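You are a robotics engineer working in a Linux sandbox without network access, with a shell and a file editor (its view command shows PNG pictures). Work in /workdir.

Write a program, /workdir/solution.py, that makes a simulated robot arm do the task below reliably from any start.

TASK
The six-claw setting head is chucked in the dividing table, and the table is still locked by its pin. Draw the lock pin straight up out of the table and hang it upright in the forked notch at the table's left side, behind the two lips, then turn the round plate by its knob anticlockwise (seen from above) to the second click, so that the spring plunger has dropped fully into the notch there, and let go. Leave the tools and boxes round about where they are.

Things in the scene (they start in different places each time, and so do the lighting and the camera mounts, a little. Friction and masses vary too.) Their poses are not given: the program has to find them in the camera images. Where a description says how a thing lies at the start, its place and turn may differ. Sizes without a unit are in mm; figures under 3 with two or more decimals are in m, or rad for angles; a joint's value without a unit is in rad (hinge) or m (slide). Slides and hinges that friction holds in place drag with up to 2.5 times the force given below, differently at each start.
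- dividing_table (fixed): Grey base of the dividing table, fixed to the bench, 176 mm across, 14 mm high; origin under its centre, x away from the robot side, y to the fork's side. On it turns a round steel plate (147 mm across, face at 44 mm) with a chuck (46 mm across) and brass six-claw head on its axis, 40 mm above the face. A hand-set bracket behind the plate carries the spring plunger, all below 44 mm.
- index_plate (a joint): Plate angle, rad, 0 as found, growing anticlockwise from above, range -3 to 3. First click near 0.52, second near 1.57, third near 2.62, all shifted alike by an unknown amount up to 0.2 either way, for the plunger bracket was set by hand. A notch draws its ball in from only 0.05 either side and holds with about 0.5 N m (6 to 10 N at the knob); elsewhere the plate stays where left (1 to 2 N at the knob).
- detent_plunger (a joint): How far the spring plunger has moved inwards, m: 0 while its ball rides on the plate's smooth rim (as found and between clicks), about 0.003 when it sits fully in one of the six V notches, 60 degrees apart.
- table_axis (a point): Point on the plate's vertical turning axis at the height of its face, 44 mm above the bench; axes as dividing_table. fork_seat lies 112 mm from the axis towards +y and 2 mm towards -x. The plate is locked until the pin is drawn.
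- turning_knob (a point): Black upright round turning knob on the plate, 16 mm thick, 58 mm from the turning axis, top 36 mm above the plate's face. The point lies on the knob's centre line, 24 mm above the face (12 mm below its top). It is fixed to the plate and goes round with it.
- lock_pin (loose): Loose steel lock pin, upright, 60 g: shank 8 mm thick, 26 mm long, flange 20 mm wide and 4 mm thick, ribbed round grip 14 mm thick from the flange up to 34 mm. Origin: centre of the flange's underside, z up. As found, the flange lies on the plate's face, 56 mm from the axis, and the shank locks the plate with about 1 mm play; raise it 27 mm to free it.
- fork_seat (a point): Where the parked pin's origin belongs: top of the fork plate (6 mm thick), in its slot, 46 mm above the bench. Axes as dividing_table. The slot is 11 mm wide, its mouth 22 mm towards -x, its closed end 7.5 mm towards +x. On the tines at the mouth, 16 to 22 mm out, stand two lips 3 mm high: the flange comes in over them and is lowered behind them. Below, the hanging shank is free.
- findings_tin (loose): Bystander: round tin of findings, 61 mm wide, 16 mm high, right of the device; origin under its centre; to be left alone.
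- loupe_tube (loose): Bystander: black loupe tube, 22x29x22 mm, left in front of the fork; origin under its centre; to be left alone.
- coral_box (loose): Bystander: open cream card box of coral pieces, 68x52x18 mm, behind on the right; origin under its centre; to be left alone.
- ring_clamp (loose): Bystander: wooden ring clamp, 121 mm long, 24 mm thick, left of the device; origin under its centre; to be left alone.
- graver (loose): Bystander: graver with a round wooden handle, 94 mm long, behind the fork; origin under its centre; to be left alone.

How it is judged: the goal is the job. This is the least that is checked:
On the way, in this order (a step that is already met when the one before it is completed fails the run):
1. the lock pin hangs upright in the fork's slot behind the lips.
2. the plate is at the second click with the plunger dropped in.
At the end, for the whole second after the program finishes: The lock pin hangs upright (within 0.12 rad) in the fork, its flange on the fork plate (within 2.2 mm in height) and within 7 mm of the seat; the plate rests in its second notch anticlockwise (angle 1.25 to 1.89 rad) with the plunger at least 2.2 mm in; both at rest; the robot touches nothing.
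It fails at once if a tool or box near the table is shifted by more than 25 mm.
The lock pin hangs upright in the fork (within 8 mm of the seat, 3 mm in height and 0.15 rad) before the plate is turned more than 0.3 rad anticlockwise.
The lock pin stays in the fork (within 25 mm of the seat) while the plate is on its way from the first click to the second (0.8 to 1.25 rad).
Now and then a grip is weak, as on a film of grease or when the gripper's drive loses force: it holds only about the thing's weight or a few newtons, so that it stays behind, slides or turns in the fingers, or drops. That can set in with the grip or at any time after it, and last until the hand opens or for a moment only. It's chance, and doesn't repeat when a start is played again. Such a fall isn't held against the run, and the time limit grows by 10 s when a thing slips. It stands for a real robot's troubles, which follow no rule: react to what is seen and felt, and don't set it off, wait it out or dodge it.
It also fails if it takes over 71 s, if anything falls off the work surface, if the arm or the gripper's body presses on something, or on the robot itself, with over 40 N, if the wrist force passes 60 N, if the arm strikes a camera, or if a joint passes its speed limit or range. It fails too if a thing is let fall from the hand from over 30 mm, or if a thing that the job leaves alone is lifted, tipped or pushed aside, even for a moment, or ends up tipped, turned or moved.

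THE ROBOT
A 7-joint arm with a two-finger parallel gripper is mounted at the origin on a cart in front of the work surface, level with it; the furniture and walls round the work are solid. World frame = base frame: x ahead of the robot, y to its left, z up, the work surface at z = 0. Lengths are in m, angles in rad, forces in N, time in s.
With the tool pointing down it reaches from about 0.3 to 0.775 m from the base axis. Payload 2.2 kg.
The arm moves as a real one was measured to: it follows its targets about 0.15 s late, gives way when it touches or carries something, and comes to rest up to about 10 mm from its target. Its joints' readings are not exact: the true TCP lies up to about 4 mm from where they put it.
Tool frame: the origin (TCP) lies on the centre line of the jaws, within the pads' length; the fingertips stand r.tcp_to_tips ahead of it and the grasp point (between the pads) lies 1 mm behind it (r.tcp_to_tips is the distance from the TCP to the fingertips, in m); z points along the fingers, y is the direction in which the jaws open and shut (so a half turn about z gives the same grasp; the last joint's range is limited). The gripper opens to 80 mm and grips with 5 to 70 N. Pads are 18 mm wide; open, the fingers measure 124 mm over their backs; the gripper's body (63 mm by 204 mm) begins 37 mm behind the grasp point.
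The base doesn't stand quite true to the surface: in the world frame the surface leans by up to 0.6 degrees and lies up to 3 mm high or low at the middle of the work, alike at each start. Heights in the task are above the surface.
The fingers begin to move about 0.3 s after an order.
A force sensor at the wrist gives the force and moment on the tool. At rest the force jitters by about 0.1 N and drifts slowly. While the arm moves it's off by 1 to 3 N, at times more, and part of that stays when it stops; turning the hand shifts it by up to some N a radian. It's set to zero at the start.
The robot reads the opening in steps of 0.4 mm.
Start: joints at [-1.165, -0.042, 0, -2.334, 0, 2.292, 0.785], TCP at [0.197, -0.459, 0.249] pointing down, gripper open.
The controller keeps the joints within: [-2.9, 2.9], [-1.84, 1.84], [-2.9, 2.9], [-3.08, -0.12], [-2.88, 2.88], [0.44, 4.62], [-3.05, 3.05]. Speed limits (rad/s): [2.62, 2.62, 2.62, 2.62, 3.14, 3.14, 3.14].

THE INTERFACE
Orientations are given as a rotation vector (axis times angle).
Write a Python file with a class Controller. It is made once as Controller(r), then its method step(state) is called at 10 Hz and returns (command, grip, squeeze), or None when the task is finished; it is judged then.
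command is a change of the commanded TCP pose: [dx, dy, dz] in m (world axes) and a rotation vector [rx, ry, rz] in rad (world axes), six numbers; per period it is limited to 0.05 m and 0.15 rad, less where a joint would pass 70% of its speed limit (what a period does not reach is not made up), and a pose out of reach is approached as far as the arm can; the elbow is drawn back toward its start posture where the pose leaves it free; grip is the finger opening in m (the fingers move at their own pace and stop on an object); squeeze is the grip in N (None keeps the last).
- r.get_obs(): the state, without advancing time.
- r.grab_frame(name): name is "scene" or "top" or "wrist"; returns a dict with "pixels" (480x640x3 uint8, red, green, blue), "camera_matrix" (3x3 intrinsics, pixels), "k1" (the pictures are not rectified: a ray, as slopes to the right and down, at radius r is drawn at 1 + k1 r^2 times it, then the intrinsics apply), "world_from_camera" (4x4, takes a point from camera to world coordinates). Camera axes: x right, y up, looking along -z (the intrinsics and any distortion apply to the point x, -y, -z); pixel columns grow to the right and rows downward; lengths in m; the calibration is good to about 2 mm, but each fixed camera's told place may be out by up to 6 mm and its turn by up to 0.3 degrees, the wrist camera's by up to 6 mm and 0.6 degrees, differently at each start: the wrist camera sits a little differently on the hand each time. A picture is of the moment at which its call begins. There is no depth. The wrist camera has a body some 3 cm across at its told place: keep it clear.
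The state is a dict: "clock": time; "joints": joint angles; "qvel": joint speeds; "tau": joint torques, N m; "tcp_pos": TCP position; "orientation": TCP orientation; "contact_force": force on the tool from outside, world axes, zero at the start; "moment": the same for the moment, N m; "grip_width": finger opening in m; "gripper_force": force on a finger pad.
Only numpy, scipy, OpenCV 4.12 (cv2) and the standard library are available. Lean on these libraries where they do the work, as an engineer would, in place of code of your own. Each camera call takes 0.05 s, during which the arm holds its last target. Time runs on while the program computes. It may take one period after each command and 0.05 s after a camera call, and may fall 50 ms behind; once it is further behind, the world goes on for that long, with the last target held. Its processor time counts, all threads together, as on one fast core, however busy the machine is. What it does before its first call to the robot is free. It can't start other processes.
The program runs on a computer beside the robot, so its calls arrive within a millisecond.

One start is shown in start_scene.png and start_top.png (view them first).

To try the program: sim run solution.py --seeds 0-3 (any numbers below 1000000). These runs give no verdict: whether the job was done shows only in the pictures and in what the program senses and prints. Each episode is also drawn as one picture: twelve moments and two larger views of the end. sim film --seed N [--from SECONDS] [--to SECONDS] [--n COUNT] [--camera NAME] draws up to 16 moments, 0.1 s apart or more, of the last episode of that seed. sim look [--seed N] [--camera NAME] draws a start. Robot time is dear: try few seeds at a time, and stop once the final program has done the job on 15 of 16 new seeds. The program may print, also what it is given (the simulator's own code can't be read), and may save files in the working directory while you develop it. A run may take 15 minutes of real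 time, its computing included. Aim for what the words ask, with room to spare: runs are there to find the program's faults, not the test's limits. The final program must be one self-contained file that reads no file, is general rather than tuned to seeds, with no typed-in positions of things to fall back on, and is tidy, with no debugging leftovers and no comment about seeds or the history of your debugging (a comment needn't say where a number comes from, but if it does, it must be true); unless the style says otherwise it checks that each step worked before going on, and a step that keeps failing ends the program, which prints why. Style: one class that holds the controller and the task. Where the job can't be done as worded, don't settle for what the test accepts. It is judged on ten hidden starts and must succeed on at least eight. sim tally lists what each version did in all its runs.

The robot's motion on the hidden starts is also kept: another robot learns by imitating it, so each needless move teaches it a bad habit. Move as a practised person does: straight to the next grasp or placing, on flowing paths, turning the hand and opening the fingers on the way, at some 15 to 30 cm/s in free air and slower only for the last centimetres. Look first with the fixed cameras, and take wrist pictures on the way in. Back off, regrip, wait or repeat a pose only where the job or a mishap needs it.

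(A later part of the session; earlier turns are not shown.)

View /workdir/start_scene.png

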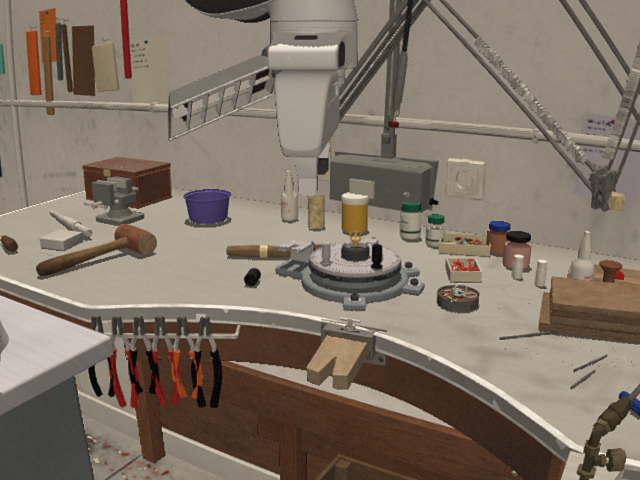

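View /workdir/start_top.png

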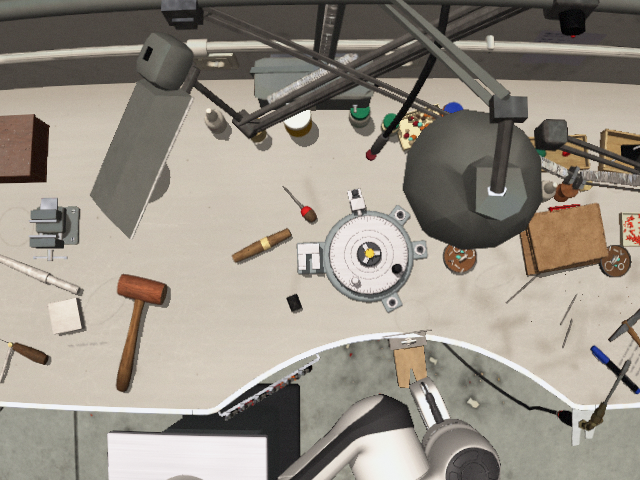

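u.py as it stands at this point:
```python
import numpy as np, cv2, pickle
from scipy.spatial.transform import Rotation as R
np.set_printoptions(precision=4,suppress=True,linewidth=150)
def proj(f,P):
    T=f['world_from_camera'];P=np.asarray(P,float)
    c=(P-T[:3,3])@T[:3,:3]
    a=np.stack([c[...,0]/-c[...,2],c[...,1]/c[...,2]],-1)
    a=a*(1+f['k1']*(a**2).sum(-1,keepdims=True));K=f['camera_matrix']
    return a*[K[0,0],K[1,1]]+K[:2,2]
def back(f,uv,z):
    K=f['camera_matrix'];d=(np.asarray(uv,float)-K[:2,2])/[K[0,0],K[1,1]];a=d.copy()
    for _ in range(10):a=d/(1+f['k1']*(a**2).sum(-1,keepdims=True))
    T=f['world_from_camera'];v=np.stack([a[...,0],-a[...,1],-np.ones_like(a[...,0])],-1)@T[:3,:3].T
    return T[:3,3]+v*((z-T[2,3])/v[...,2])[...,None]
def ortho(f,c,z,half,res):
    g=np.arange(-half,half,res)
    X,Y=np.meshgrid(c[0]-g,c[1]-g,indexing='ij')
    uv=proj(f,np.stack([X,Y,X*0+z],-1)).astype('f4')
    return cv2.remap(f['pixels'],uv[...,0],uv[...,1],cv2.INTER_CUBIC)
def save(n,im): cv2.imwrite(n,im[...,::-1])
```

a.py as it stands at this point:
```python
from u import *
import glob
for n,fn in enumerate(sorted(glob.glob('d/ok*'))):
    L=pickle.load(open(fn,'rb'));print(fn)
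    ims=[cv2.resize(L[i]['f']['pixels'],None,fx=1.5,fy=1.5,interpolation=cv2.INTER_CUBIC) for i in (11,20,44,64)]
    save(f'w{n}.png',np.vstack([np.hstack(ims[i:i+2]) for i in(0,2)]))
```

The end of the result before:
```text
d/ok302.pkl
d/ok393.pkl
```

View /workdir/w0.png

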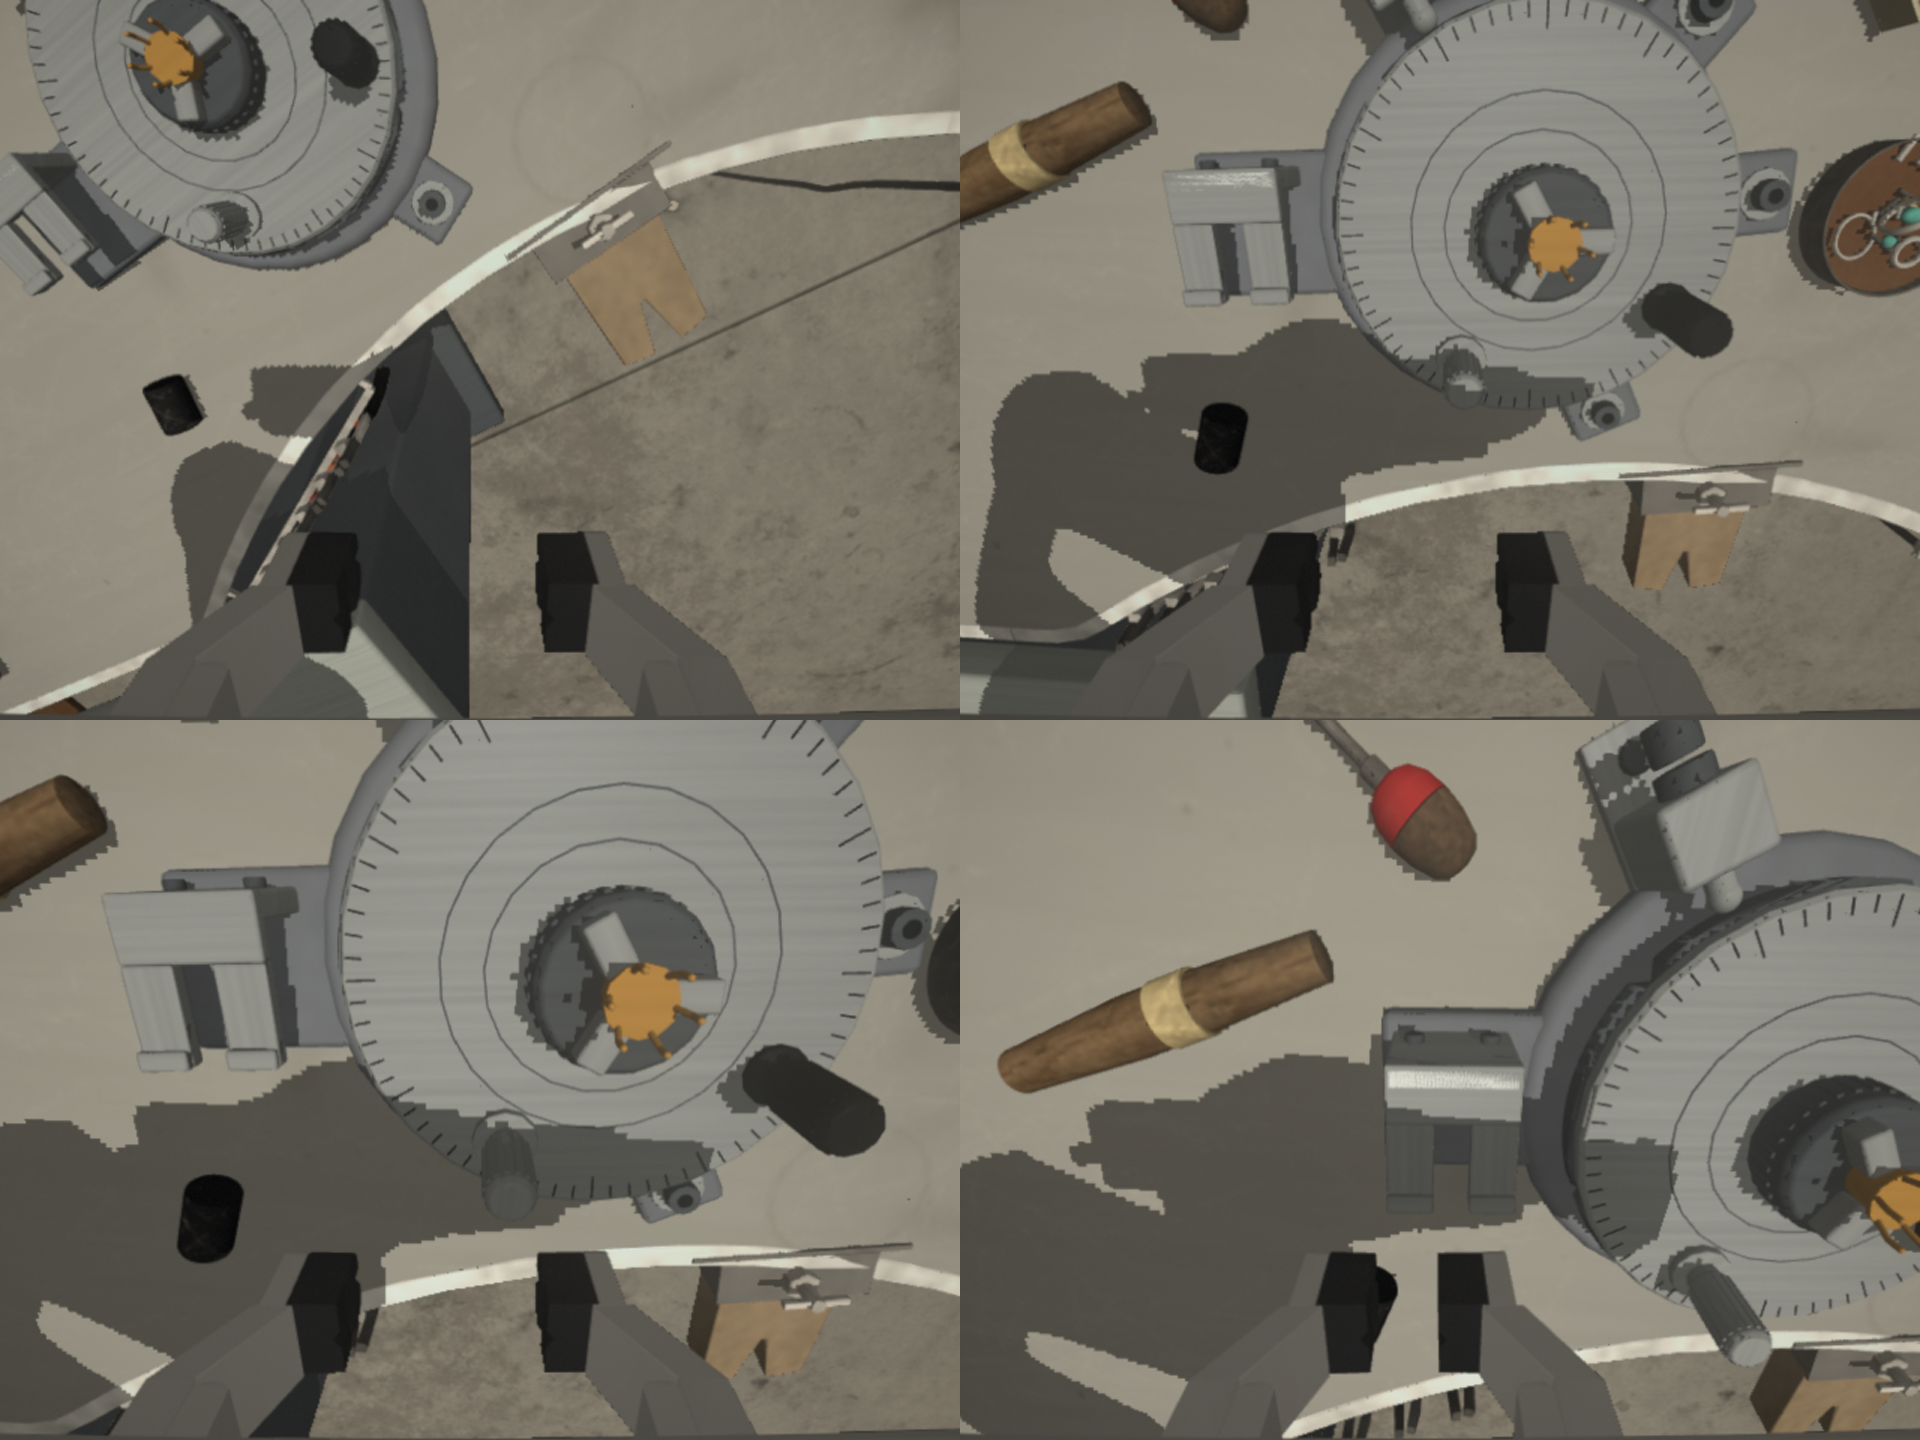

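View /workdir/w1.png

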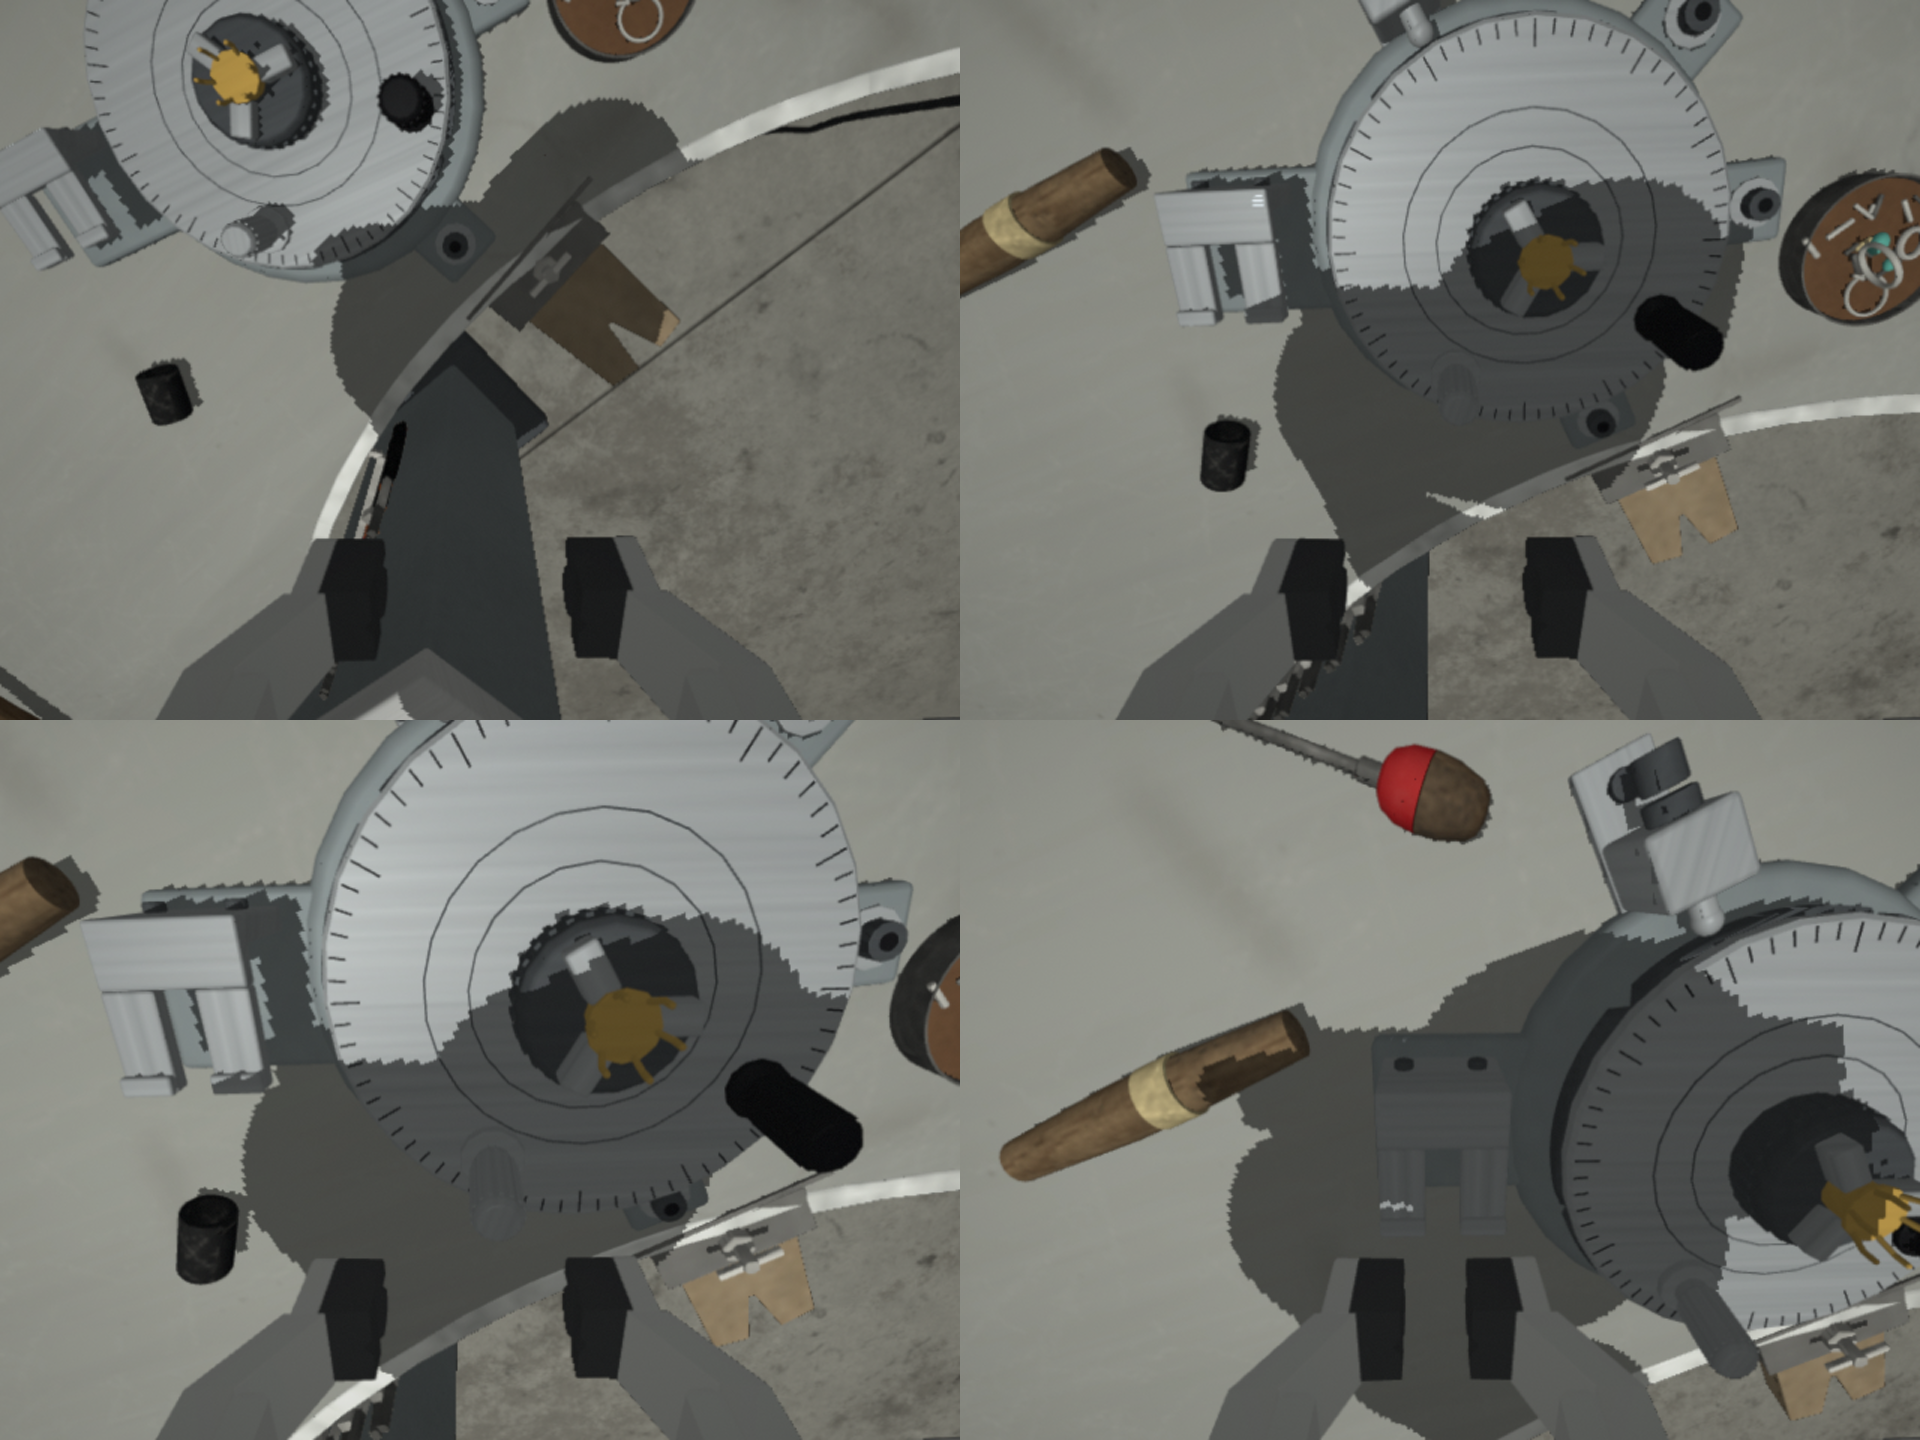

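```bash
cd /workdir; cat > a.py <<'E'
from u import *
import glob
L=pickle.load(open('d/ok302.pkl','rb'))
l=L[27];im=ortho(l['f'],l['c']+[0,.025],.044,.12,.0002)
save('o.png',im)
ims=[]
D=[pickle.load(open(f'd/p{k}.pkl','rb')) for k in range(6)]
for f in [D[0]['wrist'],D[1]['wrist'],L[44]['f'],L[64]['f']]:
    p=f['pixels'][330:480,100:540];p=(255*(p/255.)**.55).astype('u1')
    ims.append(cv2.resize(p,None,fx=3,fy=3,interpolation=cv2.INTER_NEAREST))
save('w.png',np.vstack(ims))
E
python3 a.py
```

View /workdir/o.png

View /workdir/w.png

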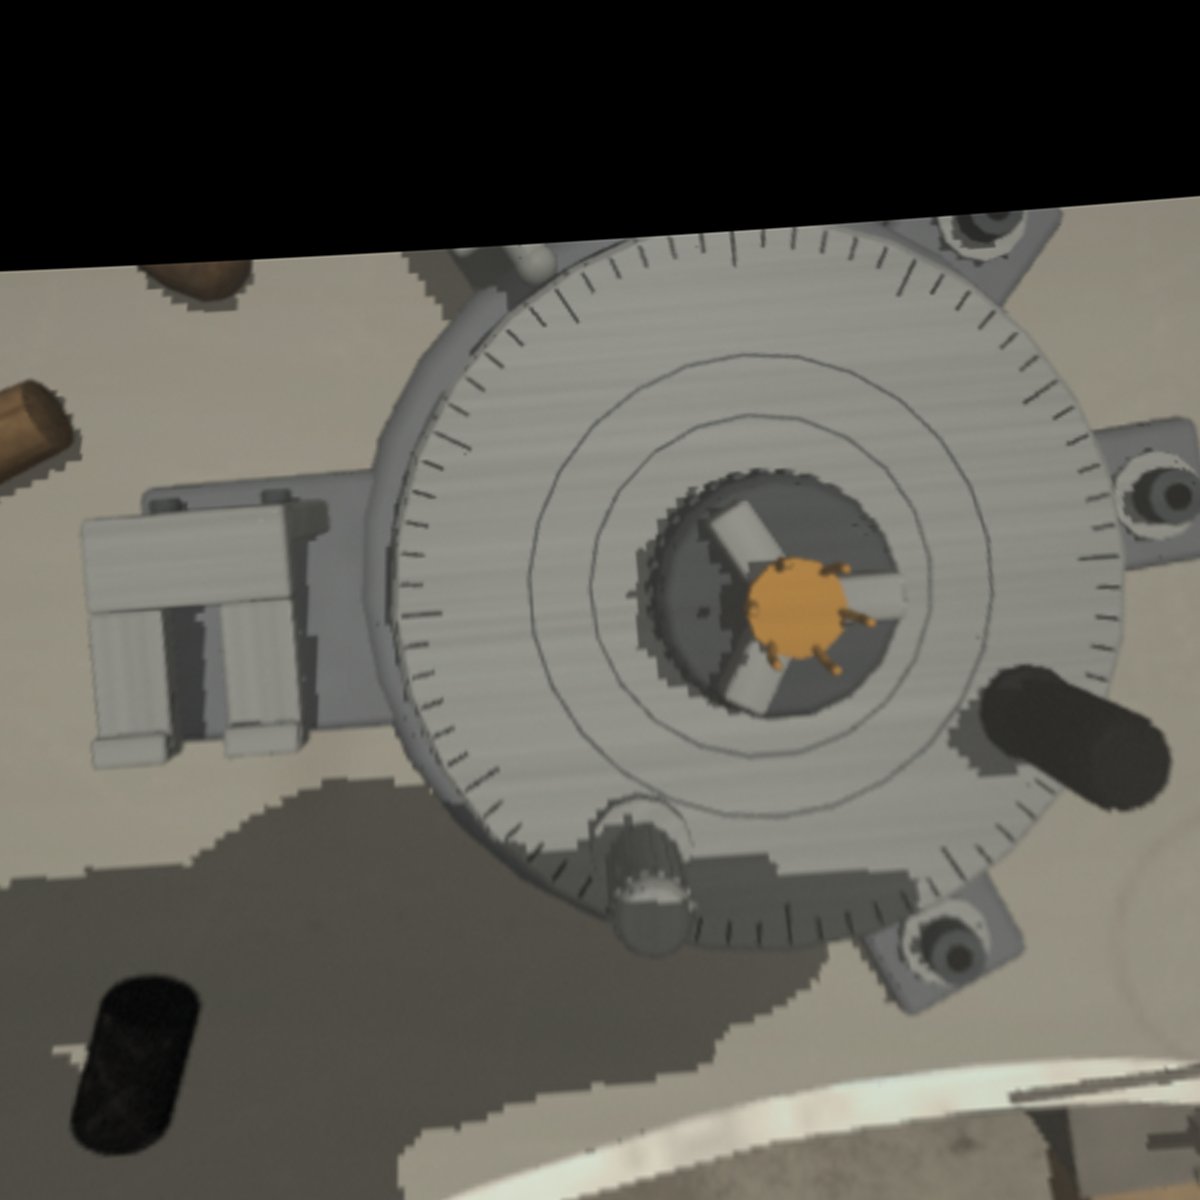

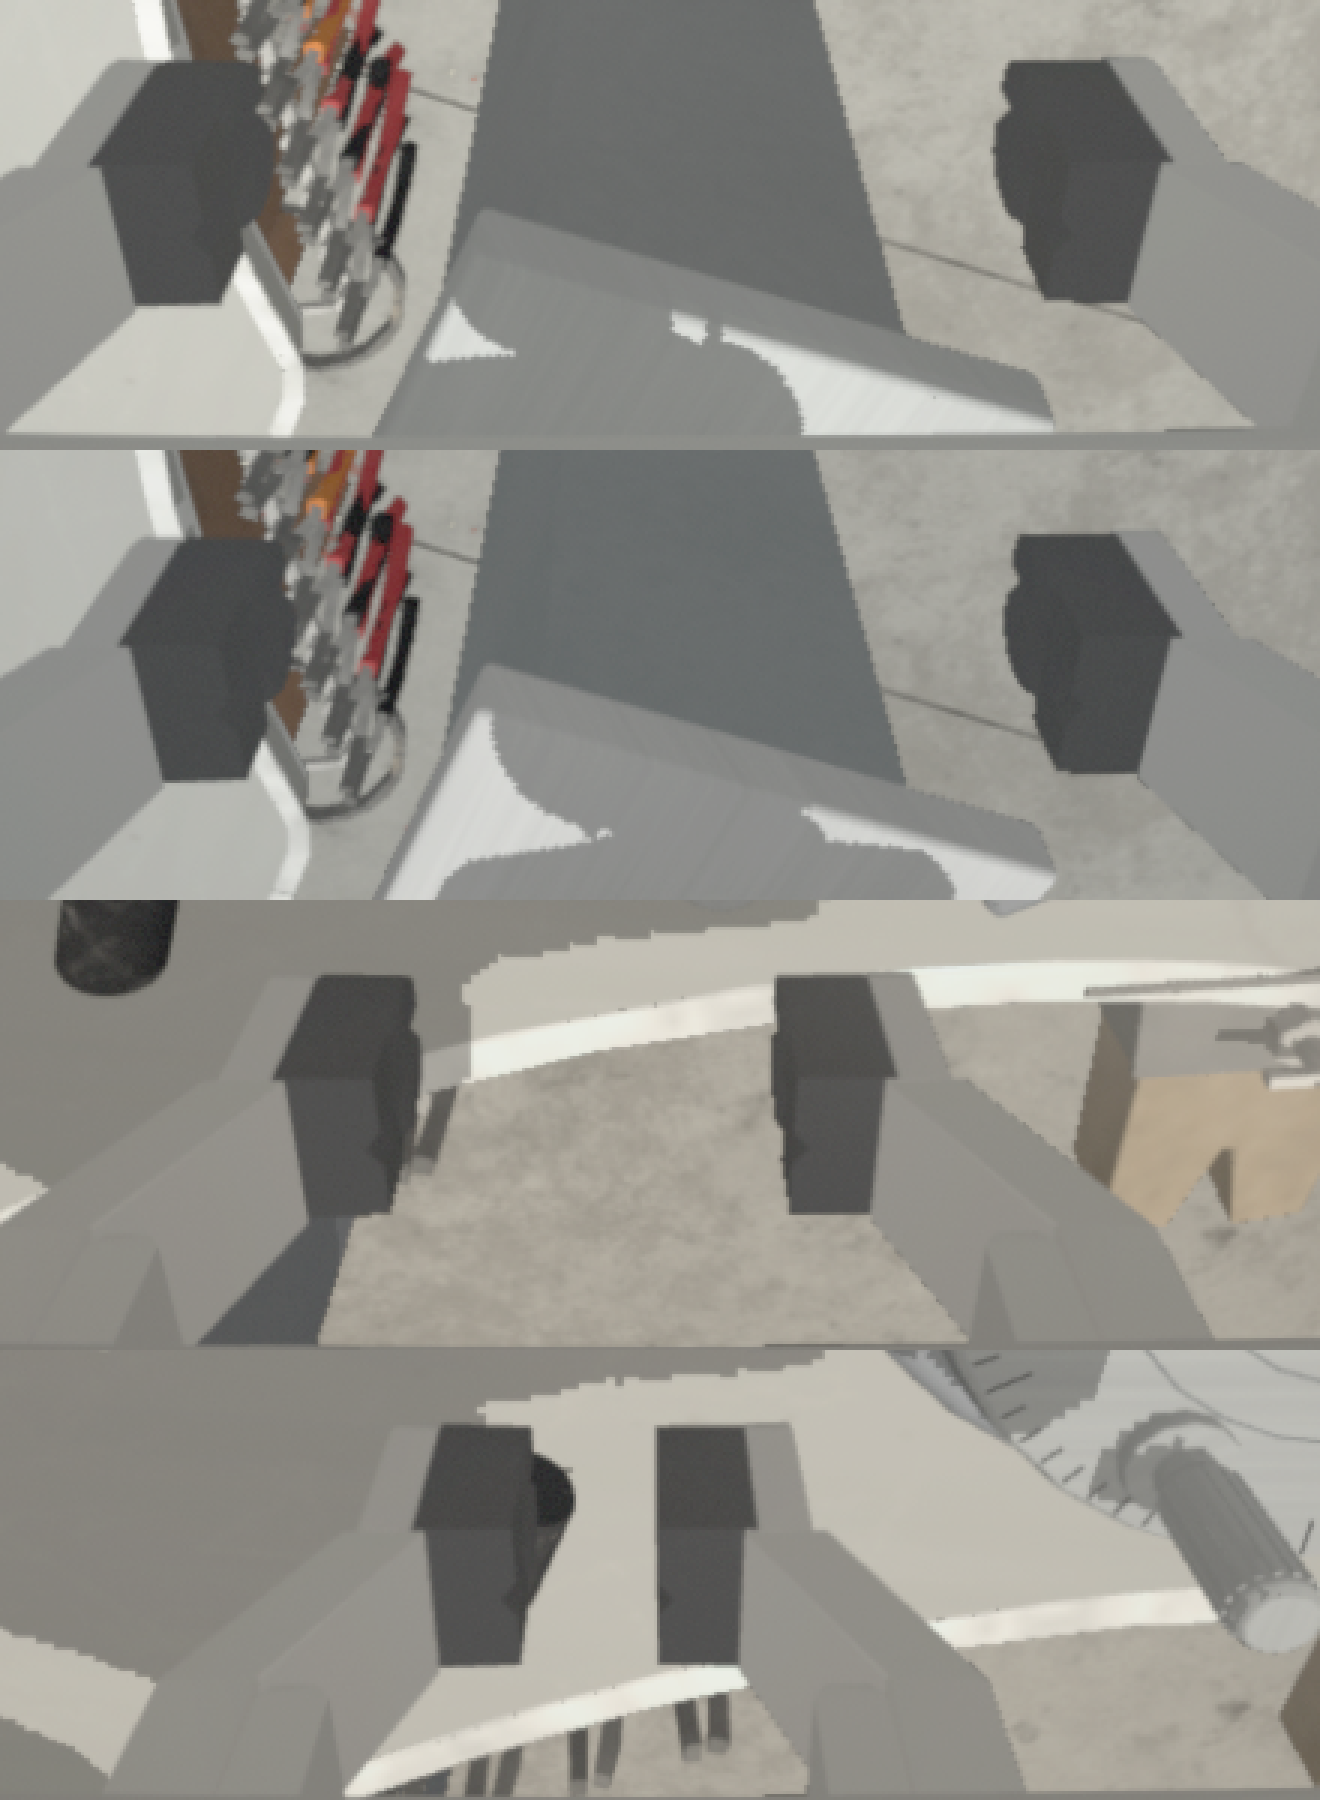

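```bash
cd /workdir; cat > padcal.py <<'E'
from u import *
from scipy.optimize import least_squares
from scipy.ndimage import map_coordinates as mc
def tool(st):
    T=np.eye(4);T[:3,:3]=R.from_rotvec(st['orientation']).as_matrix();T[:3,3]=st['tcp_pos'];return T
D=[pickle.load(open(f'd/p{k}.pkl','rb')) for k in range(6)]
f=D[0]['wrist'];H=np.linalg.inv(tool(D[0]['st']))@f['world_from_camera']
V=[(k,d['wrist'],.0805) for k,d in enumerate(D)]
for k,fn in((6,'d/ok302.pkl'),(7,'d/ok393.pkl')):
    L=pickle.load(open(fn,'rb'))
    V+=[(k,L[i]['f'],L[i]['st']['grip_width']) for i in(0,1,12,20,30,44,58,64)]
def cam(x):
    T=H.copy();T[:3,:3]=R.from_rotvec(x[3:]).as_matrix()@H[:3,:3];T[:3,3]+=x[:3];return T
def segs(m,w):
    # m: ax ay az bx by bz cx cy1 cy2
    ax,ay,az,bx,by,bz,cx,cy1,cy2=m
    out=[]
    for s in(1,-1):
        p=lambda x,y,z:np.array([x,s*(w/2+y),z])
        A=p(ax,ay,az);B=p(bx,by,bz);C=p(cx,cy2,bz);B2=p(bx,cy1,bz)
        for a,b in((p(ax,.001,az),A),(A,B),(B2,C),(C,p(cx,.001,bz))):
            out.append((a,b) if s>0 else (b,a))
    return np.array(out)
t=np.linspace(.2,.8,7)[None,:,None]
def pts(m,w,fr):
    S=proj(fr,segs(m,w));d=S[:,1]-S[:,0];n=np.c_[d[:,1],-d[:,0]];n/=np.linalg.norm(n,axis=1)[:,None]
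    S3=segs(m,w);P=proj(fr,S3[:,:1]*(1-t)+S3[:,1:]*t)
    return P.reshape(-1,2),np.repeat(n,7,0)
def bp(uv,x):
    a=(np.array(uv)-f['camera_matrix'][:2,2])/341.62;a=a/(1+f['k1']*a@a);v=H[:3,:3]@[a[0],-a[1],-1];return H[:3,3]+v*(x-H[0,3])/v[0]
print(bp((467.7,349.3),.009),bp((490.7,383.3),.009),bp((487,384),.009),bp((475.7,431),-.009))
m=np.array([.009,.0085,.008,.009,.0105,-.010,-.009,.0095,.0095])
X=np.zeros((8,6))
def fr(v,x):return dict(v[1],world_from_camera=cam(x))
# coarse shift
for k in range(8):
    v=[v for v in V if v[0]==k][0];g=np.log(v[1]['pixels'].mean(2)+8).astype('f4');g=np.minimum(g,np.log(75))
    best=[]
    for dx in np.arange(-.008,.008,.0005):
      for dy in np.arange(-.008,.008,.0005):
       for dz in np.arange(-.008,.0081,.002):
        x=np.r_[dx,dy,dz,0,0,0];P,n=pts(m,v[2],fr(v,x))
        best.append(((mc(g,(P+2*n).T[::-1],order=1)-mc(g,(P-2*n).T[::-1],order=1)).mean(),*x))
    b=max(best);X[k]=b[1:];print(np.array(b))
for rng in(4,3,2,2):
    obs=[]
    for v in V:
        g=v[1]['pixels'].mean(2);P,n=pts(m,v[2],fr(v,X[v[0]]));o=np.arange(-rng,rng+.01,.1)
        Q=P[:,None]+o[None,:,None]*n[:,None];S=lambda Q:mc(g,Q[...,::-1].transpose(2,0,1),order=3)
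        e=S(Q+.7*n[:,None])-S(Q-.7*n[:,None]);obs.append((P+n*o[e.argmax(1)][:,None],n))
    def res(z):
        mm=z[:9];XX=z[9:].reshape(8,6)
        r=[((pts(mm,v[2],fr(v,XX[v[0]]))[0]-o[0])*o[1]).sum(1)/.3 for v,o in zip(V,obs)]
        return np.concatenate(r+[(XX/[.0035,.0035,.0035,.005,.005,.005]).ravel(),[(mm[0]+mm[6])/.001,(mm[3]+mm[6])/.0002,(mm[2]-.008)/.0002]])
    s=least_squares(res,np.r_[m,X.ravel()],loss='soft_l1',x_scale=.001);m=s.x[:9];X=s.x[9:].reshape(8,6)
    print(m*1e3,np.median(abs(s.fun))*.3)
print(X*1e3)
ims=[]
for v in V[:2]+V[10:11]+V[-1:]:
    im=cv2.resize((255*(v[1]['pixels'][330:480,100:540]/255.)**.55).astype('u1'),None,fx=3,fy=3)
    for p in pts(m,v[2],fr(v,X[v[0]]))[0]:cv2.circle(im,tuple(((p-[100,330])*3+1).round().astype(int)),1,(255,0,0),-1)
    ims.append(im)
save('w.png',np.vstack(ims))
E
python3 padcal.py
```

View /workdir/w.png

```text
[0.009  0.0497 0.0029] [ 0.009   0.0502 -0.0115] [ 0.009   0.049  -0.0118] [-0.009   0.0492 -0.0116]
[ 0.4433  0.0015 -0.0005  0.      0.      0.      0.    ]
[ 0.4914  0.005  -0.002   0.      0.      0.      0.    ]
[ 0.3012  0.005   0.0045 -0.002   0.      0.      0.    ]
[ 0.4482  0.006  -0.0005 -0.002   0.      0.      0.    ]
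[ 0.3326 -0.0025 -0.0015 -0.006   0.      0.      0.    ]
[ 0.2791  0.0015  0.     -0.008   0.      0.      0.    ]
[ 0.3025  0.005   0.0045 -0.002   0.      0.      0.    ]
[ 0.4907  0.005  -0.002   0.      0.      0.      0.    ]
[ 8.4941  9.106   7.996   8.667   9.1149 -9.9729 -8.6684  7.8736  7.8248] 0.21807263302222699
[ 8.4864  9.0911  7.99    8.5559  9.0449 -9.9778 -8.5623  7.7373  7.7435] 0.14071119581583066
[  8.4027   9.1133   7.9915   8.5927   9.0297 -10.0664  -8.5944   7.7491   7.7495] 0.12768922177680517
[  8.4249   9.1034   7.9917   8.5832   9.0426 -10.0623  -8.5861   7.7491   7.7497] 0.10972635540024456
[[ -0.8145  -0.5069   2.6514  -2.4265  -0.907    1.4341]
 [  2.6638  -3.4579   2.1188 -10.709    0.9617  -2.0298]
 [  1.6922   4.0106   1.0708  -1.85     2.8297   3.6419]
 [  4.4183  -1.7677  -0.097   -0.0725  -2.2683 -10.823 ]
 [ -4.0301  -2.6706  -2.7709  -3.627   -0.5502  -9.5083]
 [ -0.9386  -1.0789  -4.5166  -7.5733  -0.6327  -0.7794]
 [  1.6396   3.7089   0.878   -3.7157   4.4645   2.2825]
 [  2.7188  -3.1098   2.0458  -9.4061   1.2033   0.2528]]
```

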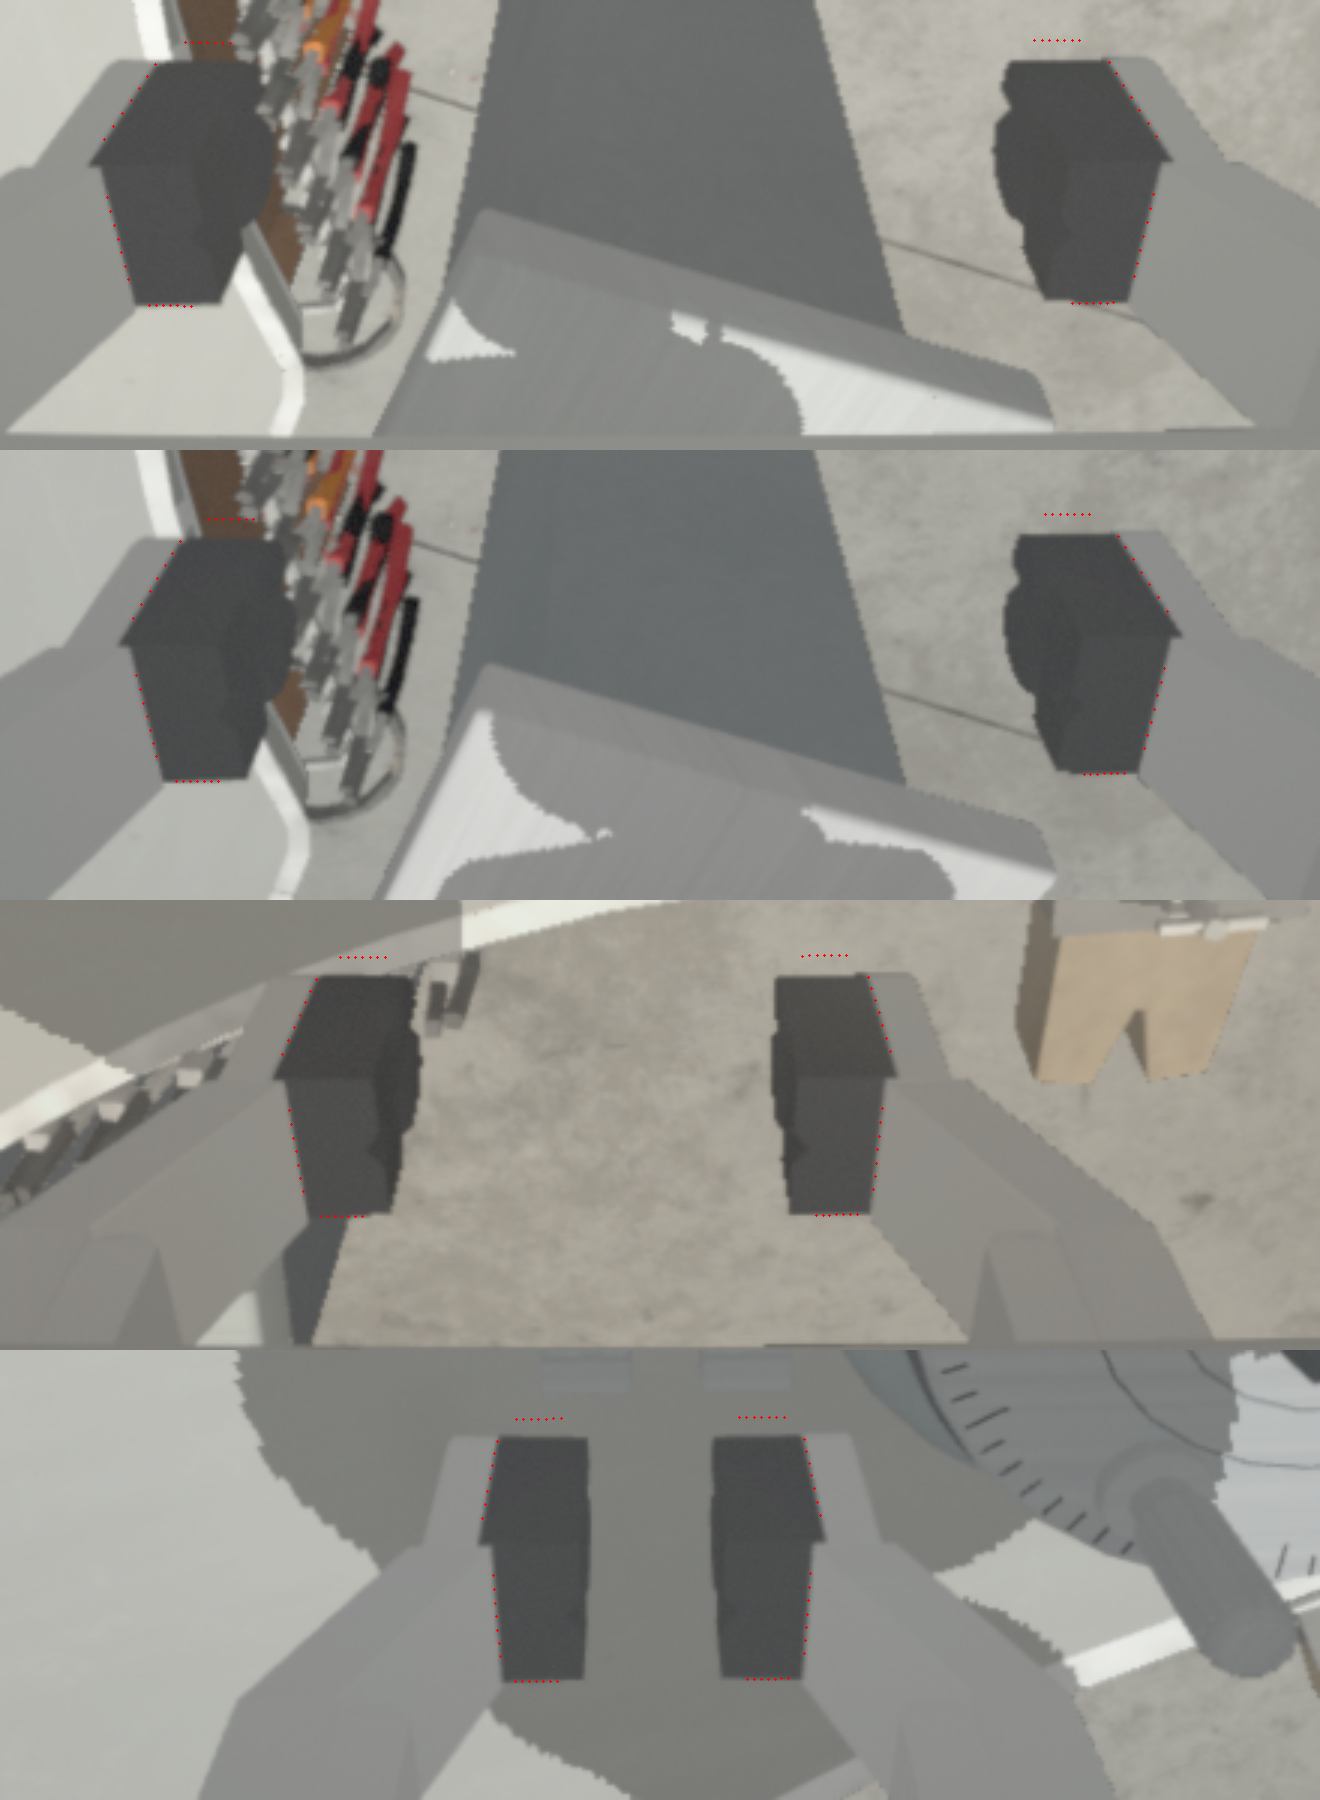

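```bash
cd /workdir; sed -i 's/m=np.array(\[.009,.0085,.008,.009,.0105,-.010,-.009,.0095,.0095\])/m=np.array([.0085,.009,.0045,.0086,.009,-.010,-.0086,.0077,.0077])/; s/,(mm\[2\]-.008)\/.0002\]/,(mm[5]+.011)\/.01]/' padcal.py; python3 padcal.py
```

View /workdir/w.png

```text
[0.009  0.0497 0.0029] [ 0.009   0.0502 -0.0115] [ 0.009   0.049  -0.0118] [-0.009   0.0492 -0.0116]
[ 0.6094 -0.0005 -0.0005  0.002   0.      0.      0.    ]
[ 0.6506  0.003  -0.002   0.002   0.      0.      0.    ]
[0.4187 0.003  0.0045 0.     0.     0.     0.    ]
[ 0.6299  0.004  -0.0005  0.      0.      0.      0.    ]
[ 0.4376 -0.0035 -0.0015 -0.004   0.      0.      0.    ]
[ 0.3551 -0.0015 -0.0005 -0.004   0.      0.      0.    ]
[0.4191 0.003  0.0045 0.     0.     0.     0.    ]
[ 0.6504  0.003  -0.0025  0.002   0.      0.      0.    ]
[  8.5481   9.1039   4.4946   8.6015   9.0607 -10.51    -8.6095   7.7726   7.7752] 0.11093115666700665
[  8.471    9.0788   4.4888   8.5923   9.0221 -10.5757  -8.5968   7.7394   7.7499] 0.11340930398415713
[  8.45     9.0941   4.5114   8.5988   9.0194 -10.5755  -8.6023   7.7438   7.7523] 0.10451151125636325
[  8.4462   9.0918   4.517    8.5991   9.0184 -10.5724  -8.6024   7.7427   7.7507] 0.10190309510982394
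[[ -0.8045  -1.401    2.0982  -6.5831  -0.4808  -4.1565]
 [  2.6874  -4.1446   1.6436 -14.0096   0.8203  -6.1958]
 [  1.8585   3.8402   0.7452  -2.6275   0.5671   2.6419]
 [  4.2378  -0.9753  -0.8017   3.6953   0.1911  -6.1457]
 [ -4.0228  -3.6669  -3.2432  -8.8653  -0.8826 -15.1156]
 [ -0.9878  -1.744   -5.0571 -10.8157  -0.4569  -4.6306]
 [  1.9458   3.5276   0.6936  -4.2252   0.5076   0.6137]
 [  2.5338  -3.1976   1.3871  -9.5895   3.0519  -0.5966]]
```

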